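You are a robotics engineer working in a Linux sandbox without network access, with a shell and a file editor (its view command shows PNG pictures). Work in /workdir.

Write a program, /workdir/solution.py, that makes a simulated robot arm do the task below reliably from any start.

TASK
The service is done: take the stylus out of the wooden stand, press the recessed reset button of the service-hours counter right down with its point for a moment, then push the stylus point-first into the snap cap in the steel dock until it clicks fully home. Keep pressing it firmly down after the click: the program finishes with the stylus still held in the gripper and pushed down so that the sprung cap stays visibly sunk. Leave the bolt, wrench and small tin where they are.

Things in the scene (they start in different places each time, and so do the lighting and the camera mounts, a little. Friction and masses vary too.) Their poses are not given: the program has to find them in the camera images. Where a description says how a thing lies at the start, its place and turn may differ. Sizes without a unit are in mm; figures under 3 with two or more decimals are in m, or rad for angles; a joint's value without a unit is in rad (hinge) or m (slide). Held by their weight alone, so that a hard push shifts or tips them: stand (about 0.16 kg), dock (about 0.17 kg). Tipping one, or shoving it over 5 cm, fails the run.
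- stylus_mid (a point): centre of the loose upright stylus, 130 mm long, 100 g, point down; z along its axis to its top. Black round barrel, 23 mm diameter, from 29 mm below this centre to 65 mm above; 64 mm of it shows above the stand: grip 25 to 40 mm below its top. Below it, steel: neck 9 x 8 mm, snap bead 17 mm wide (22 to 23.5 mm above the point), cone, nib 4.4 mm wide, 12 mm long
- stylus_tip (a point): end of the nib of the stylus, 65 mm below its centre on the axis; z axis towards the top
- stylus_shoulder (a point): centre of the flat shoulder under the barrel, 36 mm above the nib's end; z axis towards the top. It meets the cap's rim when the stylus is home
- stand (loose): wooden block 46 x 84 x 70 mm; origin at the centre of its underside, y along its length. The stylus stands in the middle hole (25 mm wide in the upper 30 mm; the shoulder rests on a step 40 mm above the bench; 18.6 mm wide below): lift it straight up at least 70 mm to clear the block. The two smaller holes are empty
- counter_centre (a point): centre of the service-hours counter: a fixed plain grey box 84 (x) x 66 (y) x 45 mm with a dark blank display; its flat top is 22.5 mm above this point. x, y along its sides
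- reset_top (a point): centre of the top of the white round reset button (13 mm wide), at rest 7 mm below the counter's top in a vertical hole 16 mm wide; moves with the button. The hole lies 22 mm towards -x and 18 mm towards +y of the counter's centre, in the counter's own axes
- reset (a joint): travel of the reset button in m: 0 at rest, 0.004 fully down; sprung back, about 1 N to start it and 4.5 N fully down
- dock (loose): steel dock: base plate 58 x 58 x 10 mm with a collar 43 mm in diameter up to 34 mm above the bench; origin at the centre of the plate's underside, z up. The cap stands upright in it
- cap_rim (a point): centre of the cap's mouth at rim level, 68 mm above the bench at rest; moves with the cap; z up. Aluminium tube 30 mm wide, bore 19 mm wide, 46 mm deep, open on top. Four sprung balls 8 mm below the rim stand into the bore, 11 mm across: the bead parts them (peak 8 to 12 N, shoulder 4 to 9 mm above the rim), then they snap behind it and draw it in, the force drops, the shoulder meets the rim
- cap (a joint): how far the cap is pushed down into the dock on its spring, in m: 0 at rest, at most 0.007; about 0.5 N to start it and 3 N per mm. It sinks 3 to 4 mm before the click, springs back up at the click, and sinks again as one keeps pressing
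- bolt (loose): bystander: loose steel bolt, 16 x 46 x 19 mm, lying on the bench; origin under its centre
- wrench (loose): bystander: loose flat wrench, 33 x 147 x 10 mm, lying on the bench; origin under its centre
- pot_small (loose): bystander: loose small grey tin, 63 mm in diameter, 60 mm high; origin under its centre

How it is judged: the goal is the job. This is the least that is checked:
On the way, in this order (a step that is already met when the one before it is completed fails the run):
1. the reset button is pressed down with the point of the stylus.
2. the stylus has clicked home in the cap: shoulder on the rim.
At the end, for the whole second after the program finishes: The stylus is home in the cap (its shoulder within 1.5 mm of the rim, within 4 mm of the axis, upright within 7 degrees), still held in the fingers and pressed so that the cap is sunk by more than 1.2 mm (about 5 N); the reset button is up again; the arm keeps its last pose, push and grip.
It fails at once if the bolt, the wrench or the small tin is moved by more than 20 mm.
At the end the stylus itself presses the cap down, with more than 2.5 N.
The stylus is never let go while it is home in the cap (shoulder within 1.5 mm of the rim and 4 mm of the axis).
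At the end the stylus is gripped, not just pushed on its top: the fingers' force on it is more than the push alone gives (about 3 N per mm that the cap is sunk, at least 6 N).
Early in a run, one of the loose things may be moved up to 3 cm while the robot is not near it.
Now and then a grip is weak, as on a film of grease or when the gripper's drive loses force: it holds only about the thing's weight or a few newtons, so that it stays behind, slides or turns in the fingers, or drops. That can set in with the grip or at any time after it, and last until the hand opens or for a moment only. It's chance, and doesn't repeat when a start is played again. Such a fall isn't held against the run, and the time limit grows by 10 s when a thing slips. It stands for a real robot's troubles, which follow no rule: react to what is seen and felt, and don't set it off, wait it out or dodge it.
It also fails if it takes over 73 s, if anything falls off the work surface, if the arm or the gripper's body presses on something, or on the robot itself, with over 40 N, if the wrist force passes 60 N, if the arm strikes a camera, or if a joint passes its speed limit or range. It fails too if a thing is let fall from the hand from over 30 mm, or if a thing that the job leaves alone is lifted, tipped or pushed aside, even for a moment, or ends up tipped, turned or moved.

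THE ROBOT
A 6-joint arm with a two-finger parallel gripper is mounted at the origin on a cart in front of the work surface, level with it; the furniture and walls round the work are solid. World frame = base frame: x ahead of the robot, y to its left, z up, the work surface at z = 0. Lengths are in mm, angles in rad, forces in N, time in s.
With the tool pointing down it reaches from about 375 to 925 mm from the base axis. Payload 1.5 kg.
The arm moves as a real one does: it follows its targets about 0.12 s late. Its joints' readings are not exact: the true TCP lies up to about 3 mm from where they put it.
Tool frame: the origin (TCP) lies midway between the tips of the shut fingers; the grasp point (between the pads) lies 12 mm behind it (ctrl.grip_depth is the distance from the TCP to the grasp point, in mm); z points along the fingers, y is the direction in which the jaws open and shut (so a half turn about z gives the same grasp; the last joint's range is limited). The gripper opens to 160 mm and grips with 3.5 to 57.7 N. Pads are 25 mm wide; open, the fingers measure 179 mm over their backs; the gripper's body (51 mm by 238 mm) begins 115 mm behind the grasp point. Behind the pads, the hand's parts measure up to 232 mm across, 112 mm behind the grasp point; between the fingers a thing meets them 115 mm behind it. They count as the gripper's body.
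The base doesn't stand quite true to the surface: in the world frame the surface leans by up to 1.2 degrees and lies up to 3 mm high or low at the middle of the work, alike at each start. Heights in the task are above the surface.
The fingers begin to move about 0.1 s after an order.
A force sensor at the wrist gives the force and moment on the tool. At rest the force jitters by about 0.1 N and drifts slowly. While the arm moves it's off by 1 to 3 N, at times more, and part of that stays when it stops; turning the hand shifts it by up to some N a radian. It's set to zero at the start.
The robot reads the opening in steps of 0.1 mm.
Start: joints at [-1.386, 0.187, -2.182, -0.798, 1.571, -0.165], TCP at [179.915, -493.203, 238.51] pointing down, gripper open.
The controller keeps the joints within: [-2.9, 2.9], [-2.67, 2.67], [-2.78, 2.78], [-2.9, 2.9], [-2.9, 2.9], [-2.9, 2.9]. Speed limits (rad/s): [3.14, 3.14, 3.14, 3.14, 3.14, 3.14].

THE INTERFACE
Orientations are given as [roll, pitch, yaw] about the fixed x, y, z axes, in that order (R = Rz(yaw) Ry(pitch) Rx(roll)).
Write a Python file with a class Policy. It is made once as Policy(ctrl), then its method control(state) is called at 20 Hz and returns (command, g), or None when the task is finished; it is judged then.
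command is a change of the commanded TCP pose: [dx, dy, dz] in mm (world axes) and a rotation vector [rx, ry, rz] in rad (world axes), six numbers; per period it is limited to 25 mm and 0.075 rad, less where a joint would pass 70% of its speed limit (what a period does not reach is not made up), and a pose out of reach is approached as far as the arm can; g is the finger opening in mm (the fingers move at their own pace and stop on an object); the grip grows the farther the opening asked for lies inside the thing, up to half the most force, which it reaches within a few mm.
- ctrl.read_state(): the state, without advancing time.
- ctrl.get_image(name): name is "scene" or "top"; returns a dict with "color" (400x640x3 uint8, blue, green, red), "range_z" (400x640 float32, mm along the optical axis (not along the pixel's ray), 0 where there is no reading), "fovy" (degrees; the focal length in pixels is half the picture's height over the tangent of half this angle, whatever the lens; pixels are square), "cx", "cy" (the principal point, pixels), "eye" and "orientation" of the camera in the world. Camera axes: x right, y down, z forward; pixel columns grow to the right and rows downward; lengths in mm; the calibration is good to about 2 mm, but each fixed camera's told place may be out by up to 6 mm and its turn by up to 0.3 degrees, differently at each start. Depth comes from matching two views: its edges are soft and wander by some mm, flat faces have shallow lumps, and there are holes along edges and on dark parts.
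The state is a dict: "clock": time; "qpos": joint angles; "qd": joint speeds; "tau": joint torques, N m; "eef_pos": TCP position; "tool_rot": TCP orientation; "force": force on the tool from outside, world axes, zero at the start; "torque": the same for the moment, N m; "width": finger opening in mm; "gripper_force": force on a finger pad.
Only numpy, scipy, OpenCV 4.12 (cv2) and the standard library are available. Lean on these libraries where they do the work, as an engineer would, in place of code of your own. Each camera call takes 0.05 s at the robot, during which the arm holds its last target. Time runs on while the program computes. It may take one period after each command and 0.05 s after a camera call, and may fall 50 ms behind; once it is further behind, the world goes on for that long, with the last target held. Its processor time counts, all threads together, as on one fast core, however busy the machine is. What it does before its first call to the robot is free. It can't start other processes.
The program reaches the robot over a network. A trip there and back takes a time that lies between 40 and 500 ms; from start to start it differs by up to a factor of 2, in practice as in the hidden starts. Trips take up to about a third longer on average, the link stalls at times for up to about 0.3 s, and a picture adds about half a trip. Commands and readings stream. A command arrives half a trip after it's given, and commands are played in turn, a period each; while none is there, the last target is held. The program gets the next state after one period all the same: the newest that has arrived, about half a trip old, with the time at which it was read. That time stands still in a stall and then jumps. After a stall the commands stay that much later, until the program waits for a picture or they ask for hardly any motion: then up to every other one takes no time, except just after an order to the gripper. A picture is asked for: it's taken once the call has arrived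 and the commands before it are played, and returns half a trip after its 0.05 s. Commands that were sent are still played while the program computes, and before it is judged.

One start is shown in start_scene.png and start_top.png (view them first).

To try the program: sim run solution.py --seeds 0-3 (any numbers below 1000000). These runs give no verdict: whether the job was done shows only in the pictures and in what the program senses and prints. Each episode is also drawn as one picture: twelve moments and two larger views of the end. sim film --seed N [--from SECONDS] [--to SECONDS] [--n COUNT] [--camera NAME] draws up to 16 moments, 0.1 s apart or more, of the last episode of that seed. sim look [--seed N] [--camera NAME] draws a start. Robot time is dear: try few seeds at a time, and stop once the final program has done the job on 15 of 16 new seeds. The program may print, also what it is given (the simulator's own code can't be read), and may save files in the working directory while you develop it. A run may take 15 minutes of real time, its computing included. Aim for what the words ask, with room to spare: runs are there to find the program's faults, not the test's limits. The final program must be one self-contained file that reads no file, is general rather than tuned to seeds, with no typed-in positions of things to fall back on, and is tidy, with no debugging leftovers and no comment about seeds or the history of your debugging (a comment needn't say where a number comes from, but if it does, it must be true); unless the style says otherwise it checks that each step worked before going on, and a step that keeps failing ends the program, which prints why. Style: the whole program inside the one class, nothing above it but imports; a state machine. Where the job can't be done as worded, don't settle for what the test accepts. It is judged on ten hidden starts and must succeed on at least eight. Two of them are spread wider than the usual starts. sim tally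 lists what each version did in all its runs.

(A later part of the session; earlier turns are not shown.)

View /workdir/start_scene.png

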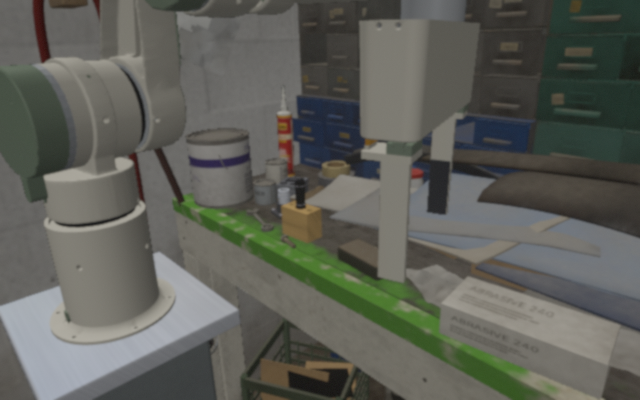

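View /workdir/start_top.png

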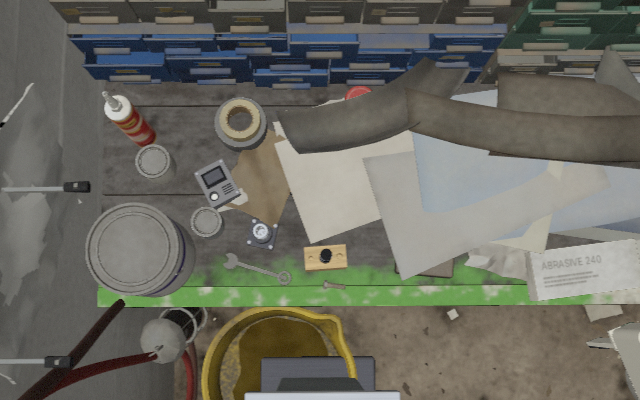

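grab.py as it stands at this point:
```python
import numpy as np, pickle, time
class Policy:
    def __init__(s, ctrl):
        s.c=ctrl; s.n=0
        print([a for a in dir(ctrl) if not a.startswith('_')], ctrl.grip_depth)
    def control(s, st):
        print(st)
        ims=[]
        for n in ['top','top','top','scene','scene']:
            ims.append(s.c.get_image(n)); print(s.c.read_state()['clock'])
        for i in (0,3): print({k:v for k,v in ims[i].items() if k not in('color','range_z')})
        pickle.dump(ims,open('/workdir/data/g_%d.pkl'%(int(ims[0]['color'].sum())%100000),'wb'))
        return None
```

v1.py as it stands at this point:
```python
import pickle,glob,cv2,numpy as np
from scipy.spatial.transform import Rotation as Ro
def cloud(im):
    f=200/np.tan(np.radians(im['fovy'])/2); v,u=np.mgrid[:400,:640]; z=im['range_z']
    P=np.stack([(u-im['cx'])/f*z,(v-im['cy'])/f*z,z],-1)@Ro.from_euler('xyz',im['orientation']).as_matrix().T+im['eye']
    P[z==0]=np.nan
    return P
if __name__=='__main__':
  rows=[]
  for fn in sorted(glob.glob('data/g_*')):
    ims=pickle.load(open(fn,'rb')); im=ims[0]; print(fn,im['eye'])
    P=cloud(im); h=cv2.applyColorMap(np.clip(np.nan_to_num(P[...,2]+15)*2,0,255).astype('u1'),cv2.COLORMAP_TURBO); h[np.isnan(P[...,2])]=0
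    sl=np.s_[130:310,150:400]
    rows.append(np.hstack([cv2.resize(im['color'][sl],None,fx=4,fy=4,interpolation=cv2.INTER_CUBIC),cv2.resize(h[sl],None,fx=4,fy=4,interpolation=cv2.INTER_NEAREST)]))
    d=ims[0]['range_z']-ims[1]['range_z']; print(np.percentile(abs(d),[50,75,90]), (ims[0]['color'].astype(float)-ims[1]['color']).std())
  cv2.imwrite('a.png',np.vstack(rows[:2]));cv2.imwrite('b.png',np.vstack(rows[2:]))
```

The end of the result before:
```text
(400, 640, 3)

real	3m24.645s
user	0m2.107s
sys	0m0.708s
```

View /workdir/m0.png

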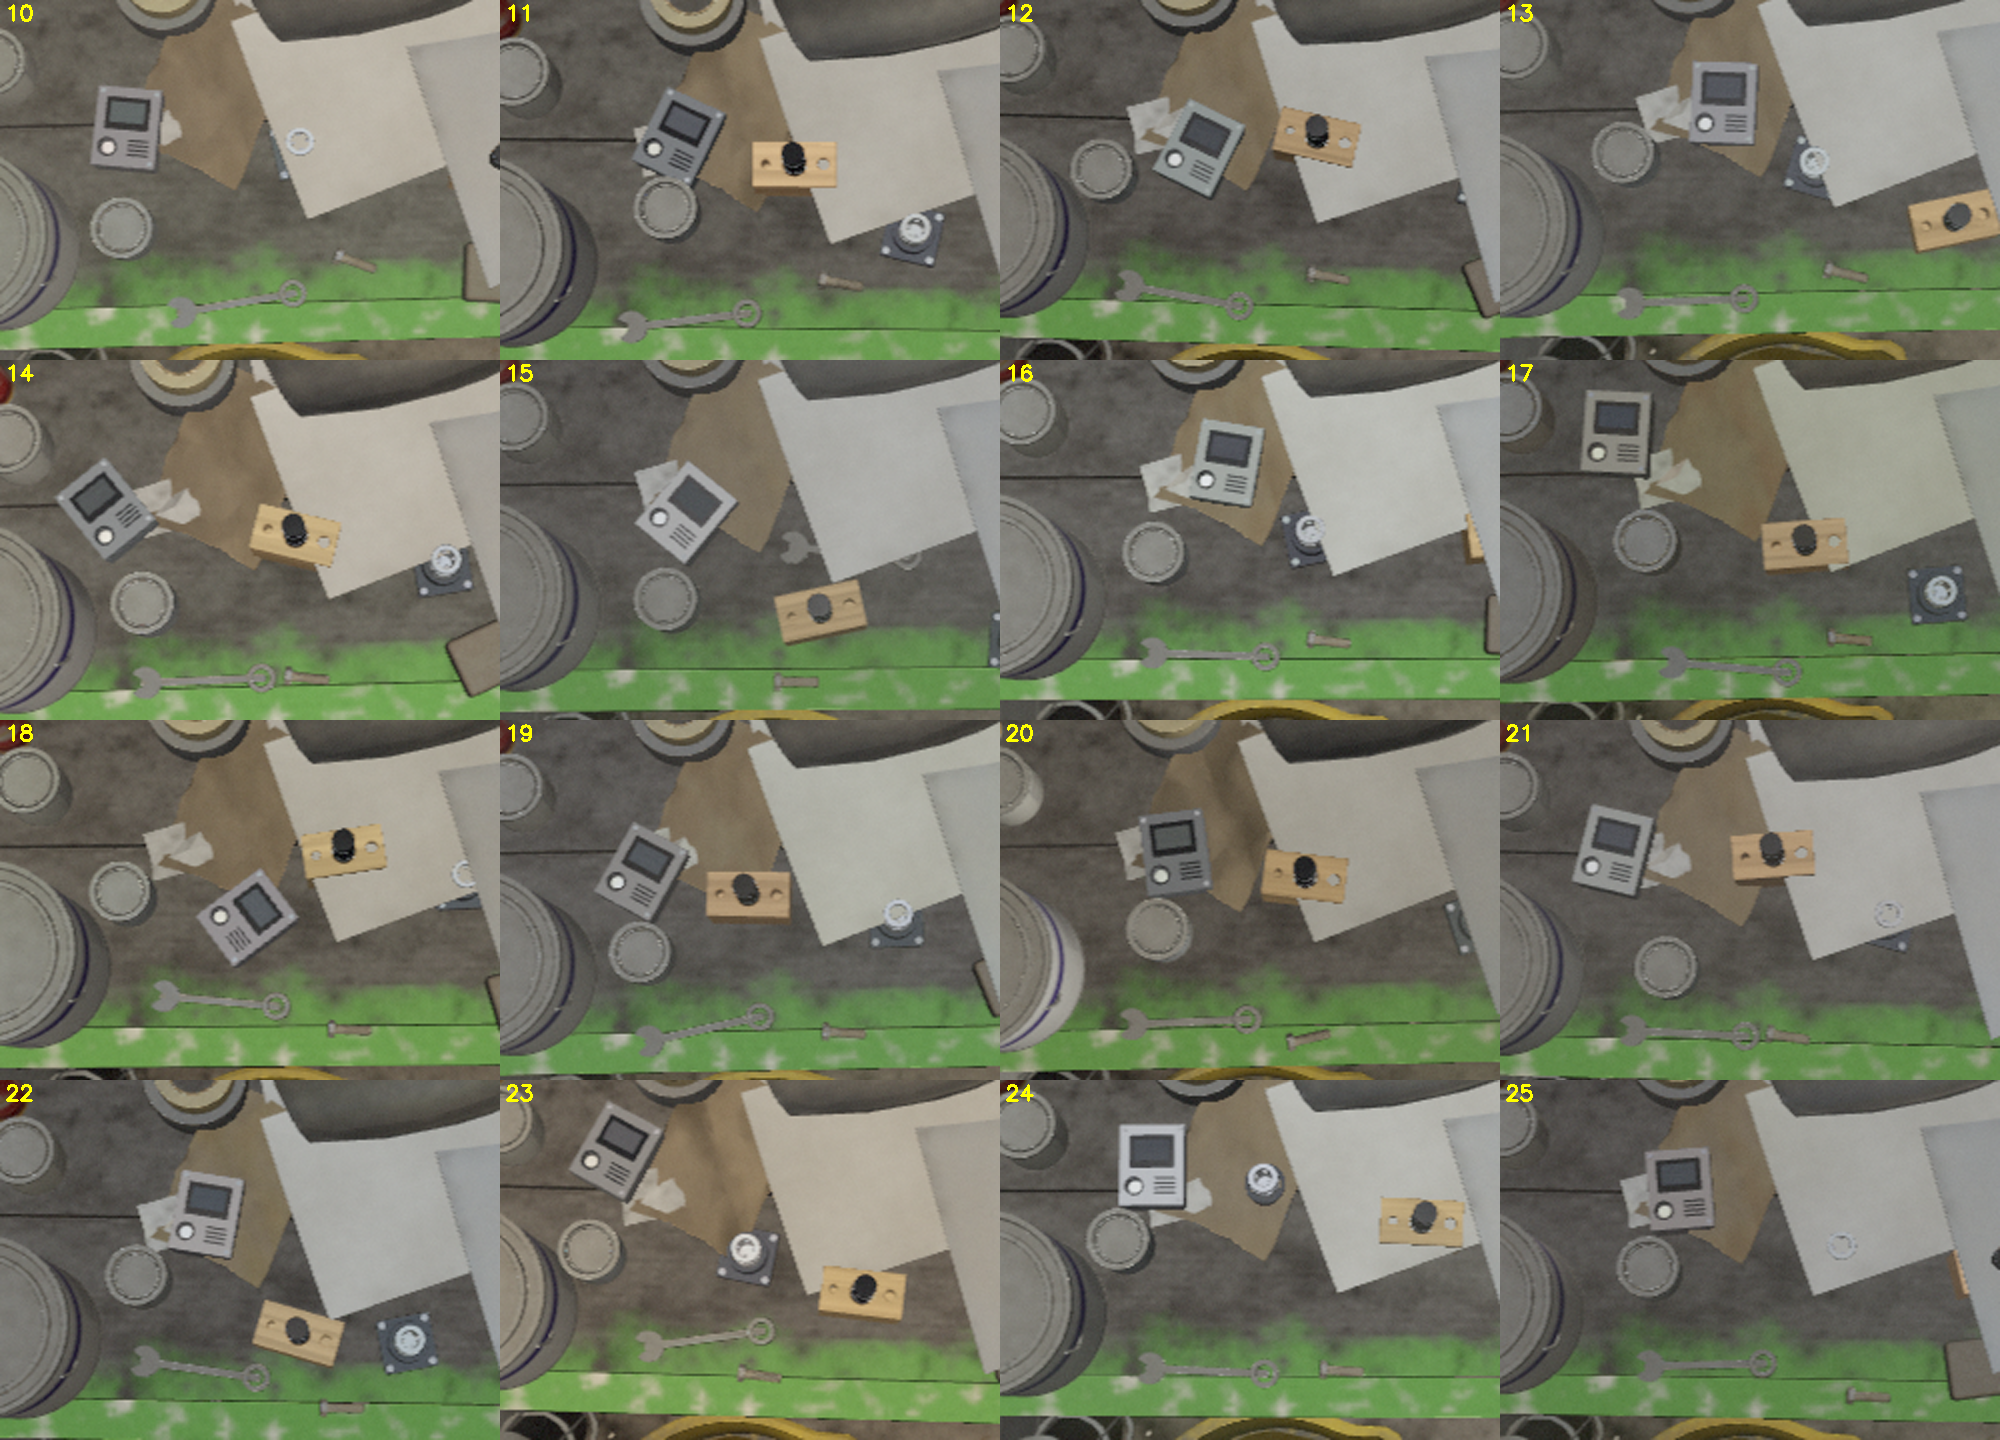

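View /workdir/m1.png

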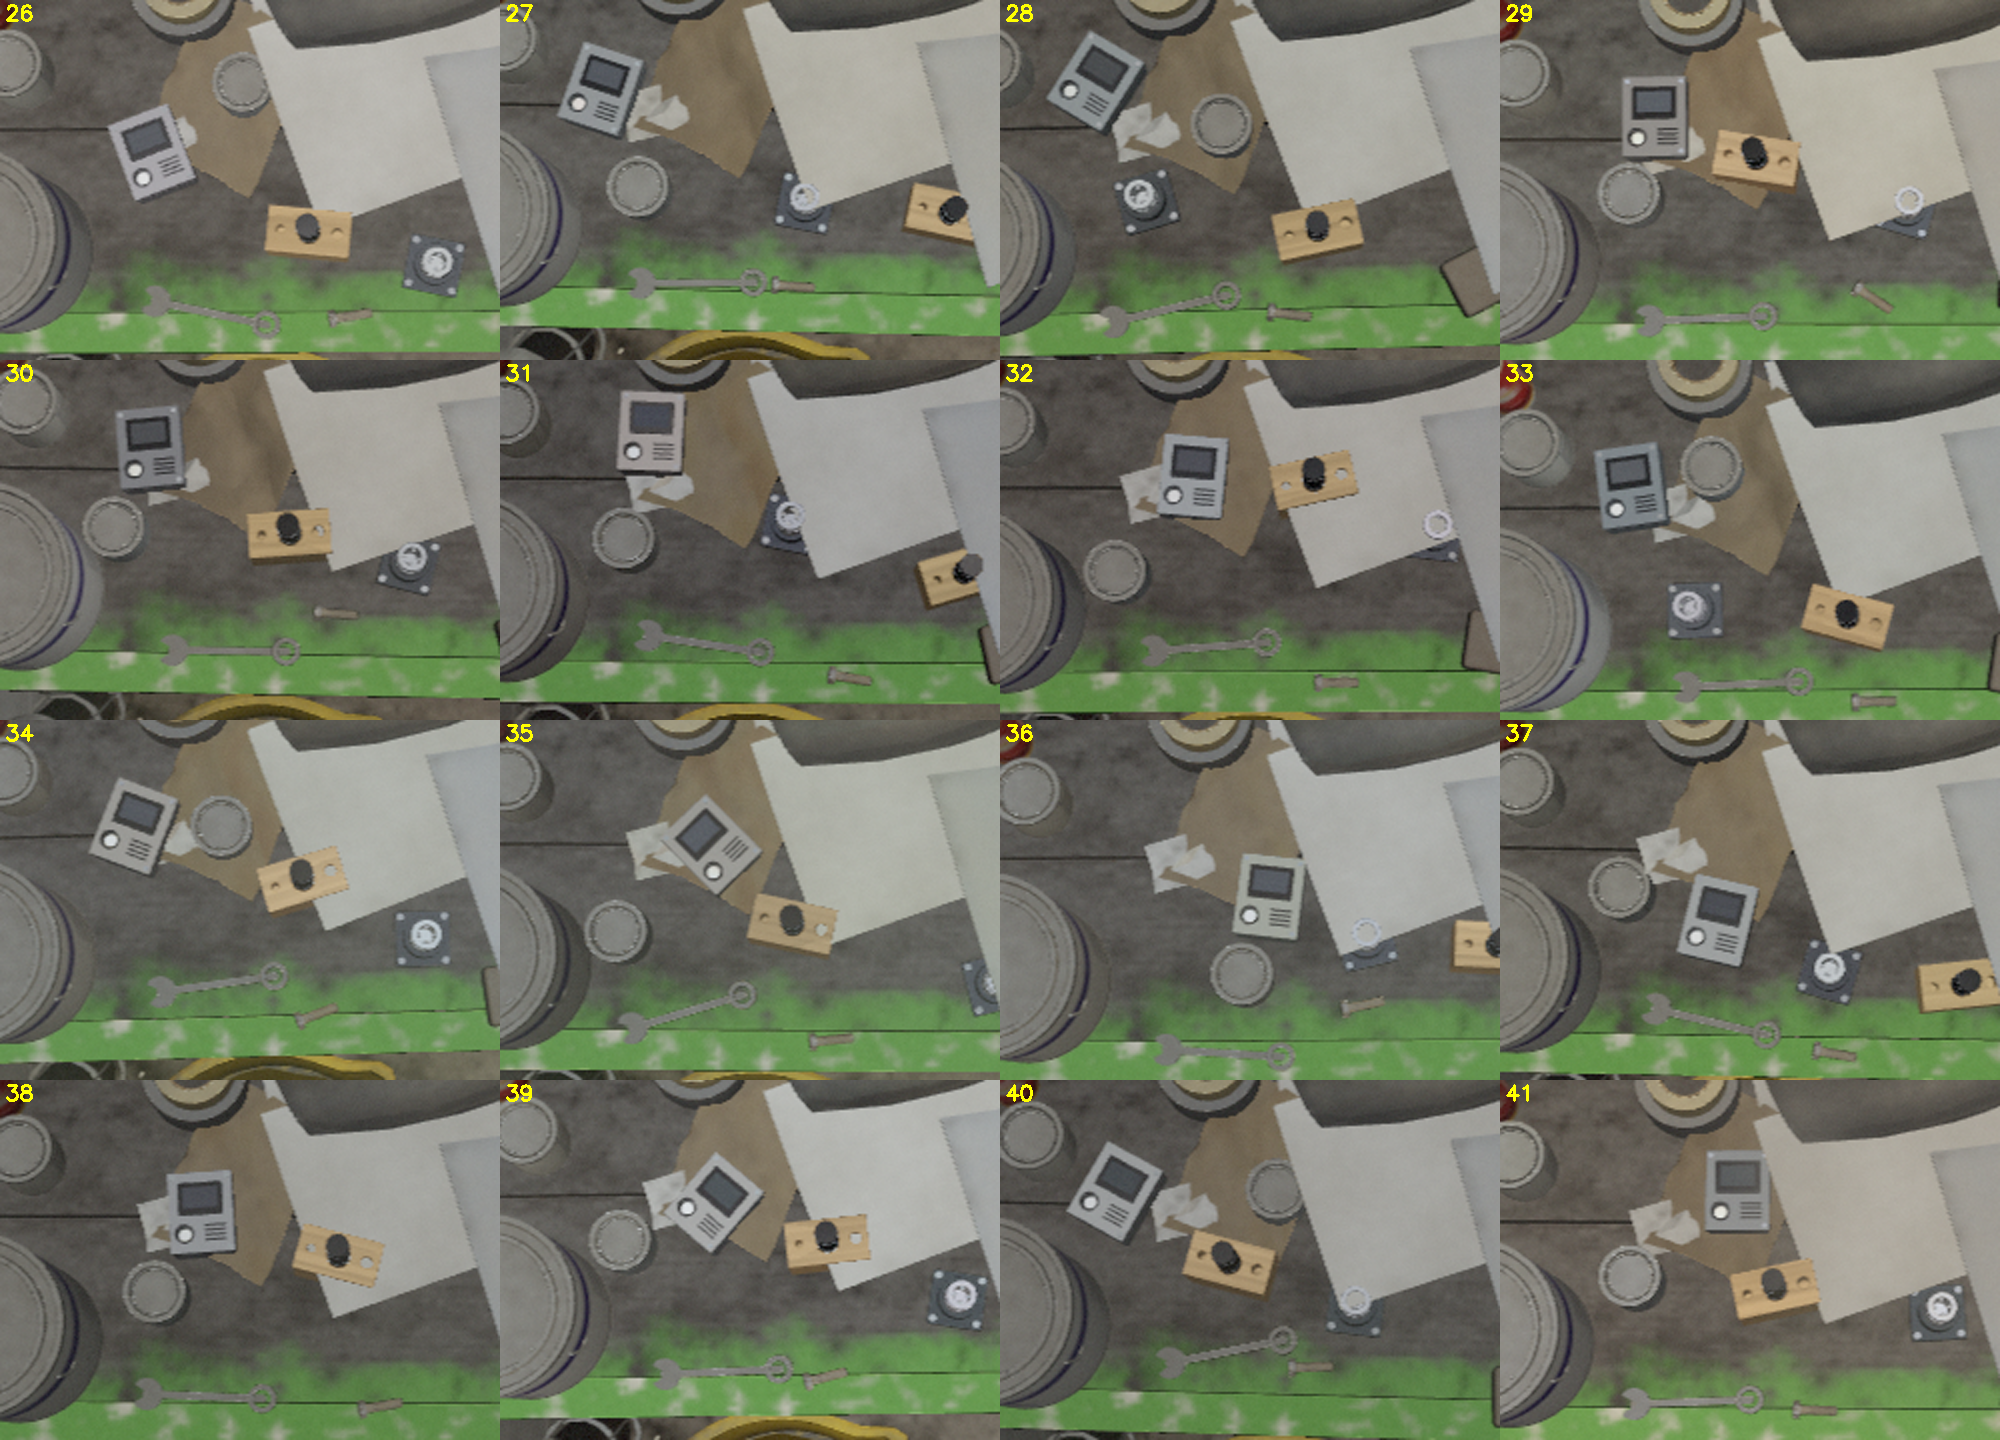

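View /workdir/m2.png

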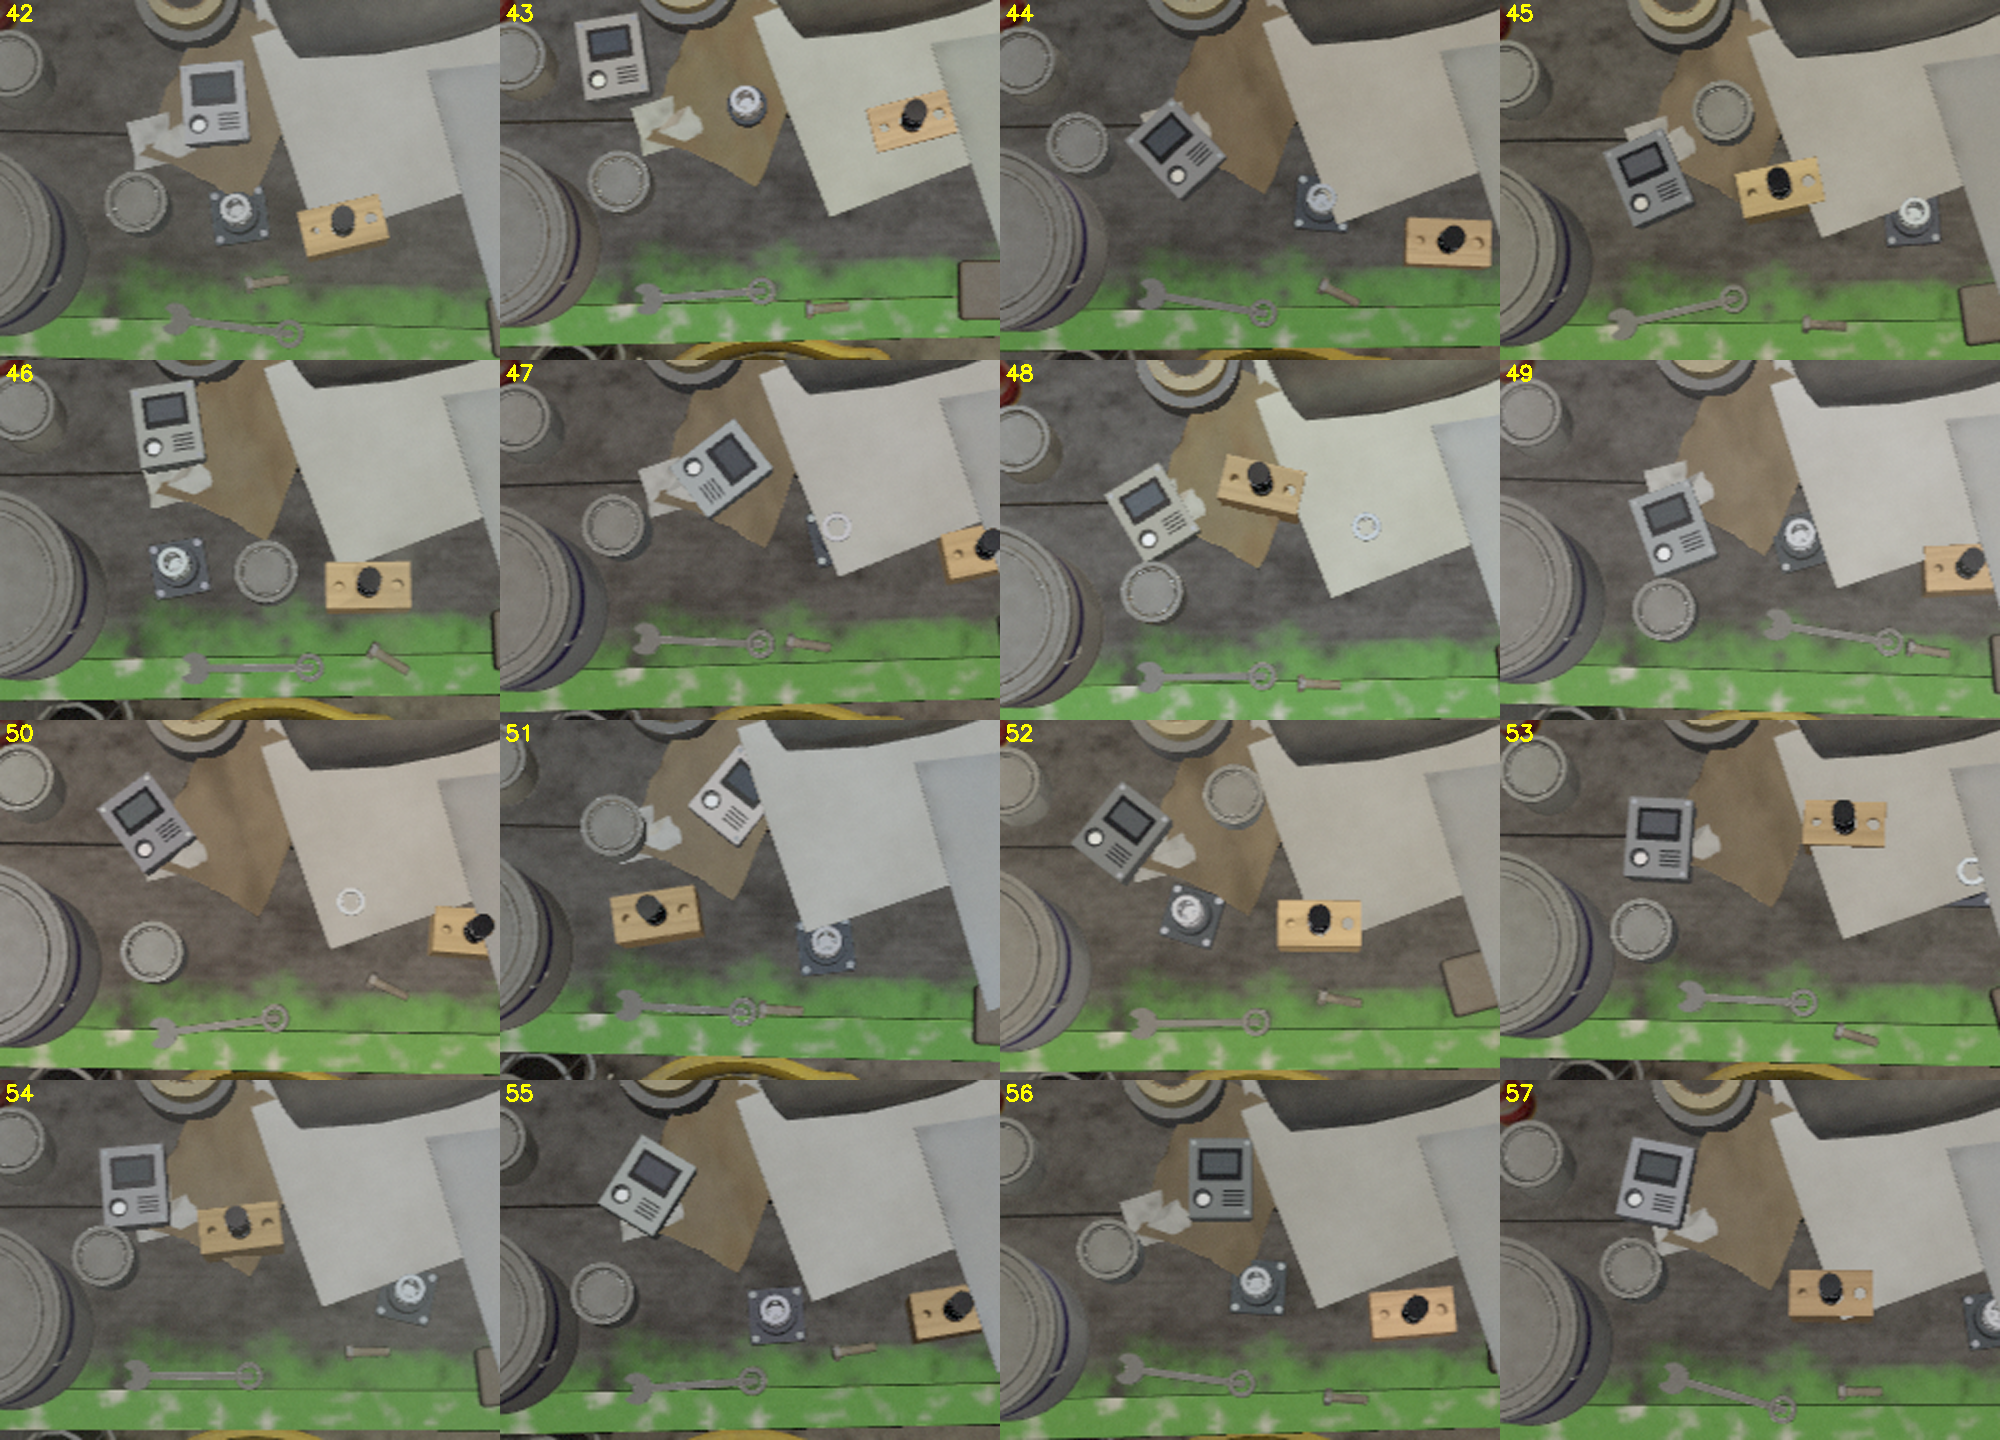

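```bash
cd /workdir; rm data/*; cat > grab.py <<'E'
import numpy as np, pickle
class Policy:
    def __init__(s, ctrl):
        s.c=ctrl
    def control(s, st):
        ims=[s.c.get_image(n) for n in ['top']*3+['scene']*3]
        k=int(abs(ims[0]['eye'][0]*1000)); print('key',k)
        pickle.dump(ims,open('/workdir/data/k_%d.pkl'%k,'wb'))
        return None
E
cat > grab.sh <<'E'
sim run grab.py --seeds $1 | awk '/^seed/{s=$2;sub(":","",s)} /key/{system("mv data/k_"$2".pkl data/s_"s".pkl")}'
E
bash grab.sh 0,2,10,12,15,18,20,21,25,35,36,38,43,47,48,51,53,57; ls data
cat > v2.py <<'E'
from v1 import *
import sys
rows=[]
for s in sys.argv[1:]:
    ims=pickle.load(open('data/s_%s.pkl'%s,'rb'))
    t=np.mean([i['color'] for i in ims[:3]],0).astype('u1');c=np.mean([i['color'] for i in ims[3:]],0).astype('u1')
    P=cloud(ims[3]); h=cv2.applyColorMap(np.clip(np.nan_to_num(P[...,2]+15)*2,0,255).astype('u1'),cv2.COLORMAP_TURBO); h[np.isnan(P[...,2])]=0
    sl=np.s_[160:280,270:420]; r=lambda a,i=cv2.INTER_CUBIC:cv2.resize(a,None,fx=4,fy=4,interpolation=i)
    rows.append(np.hstack([r(t[170:290,320:460]),r(c[sl]),r(h[sl],0)]))
cv2.imwrite('a.png',np.vstack(rows[:4]));cv2.imwrite('b.png',np.vstack(rows[4:]))
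E
python3 v2.py 12 15 20 38 18 35 53 57
```

View /workdir/a.png

View /workdir/b.png

```text
s_0.pkl
s_10.pkl
s_12.pkl
s_15.pkl
s_18.pkl
s_2.pkl
s_20.pkl
s_21.pkl
s_25.pkl
s_35.pkl
s_36.pkl
s_38.pkl
s_43.pkl
s_47.pkl
s_48.pkl
s_51.pkl
s_53.pkl
s_57.pkl
```

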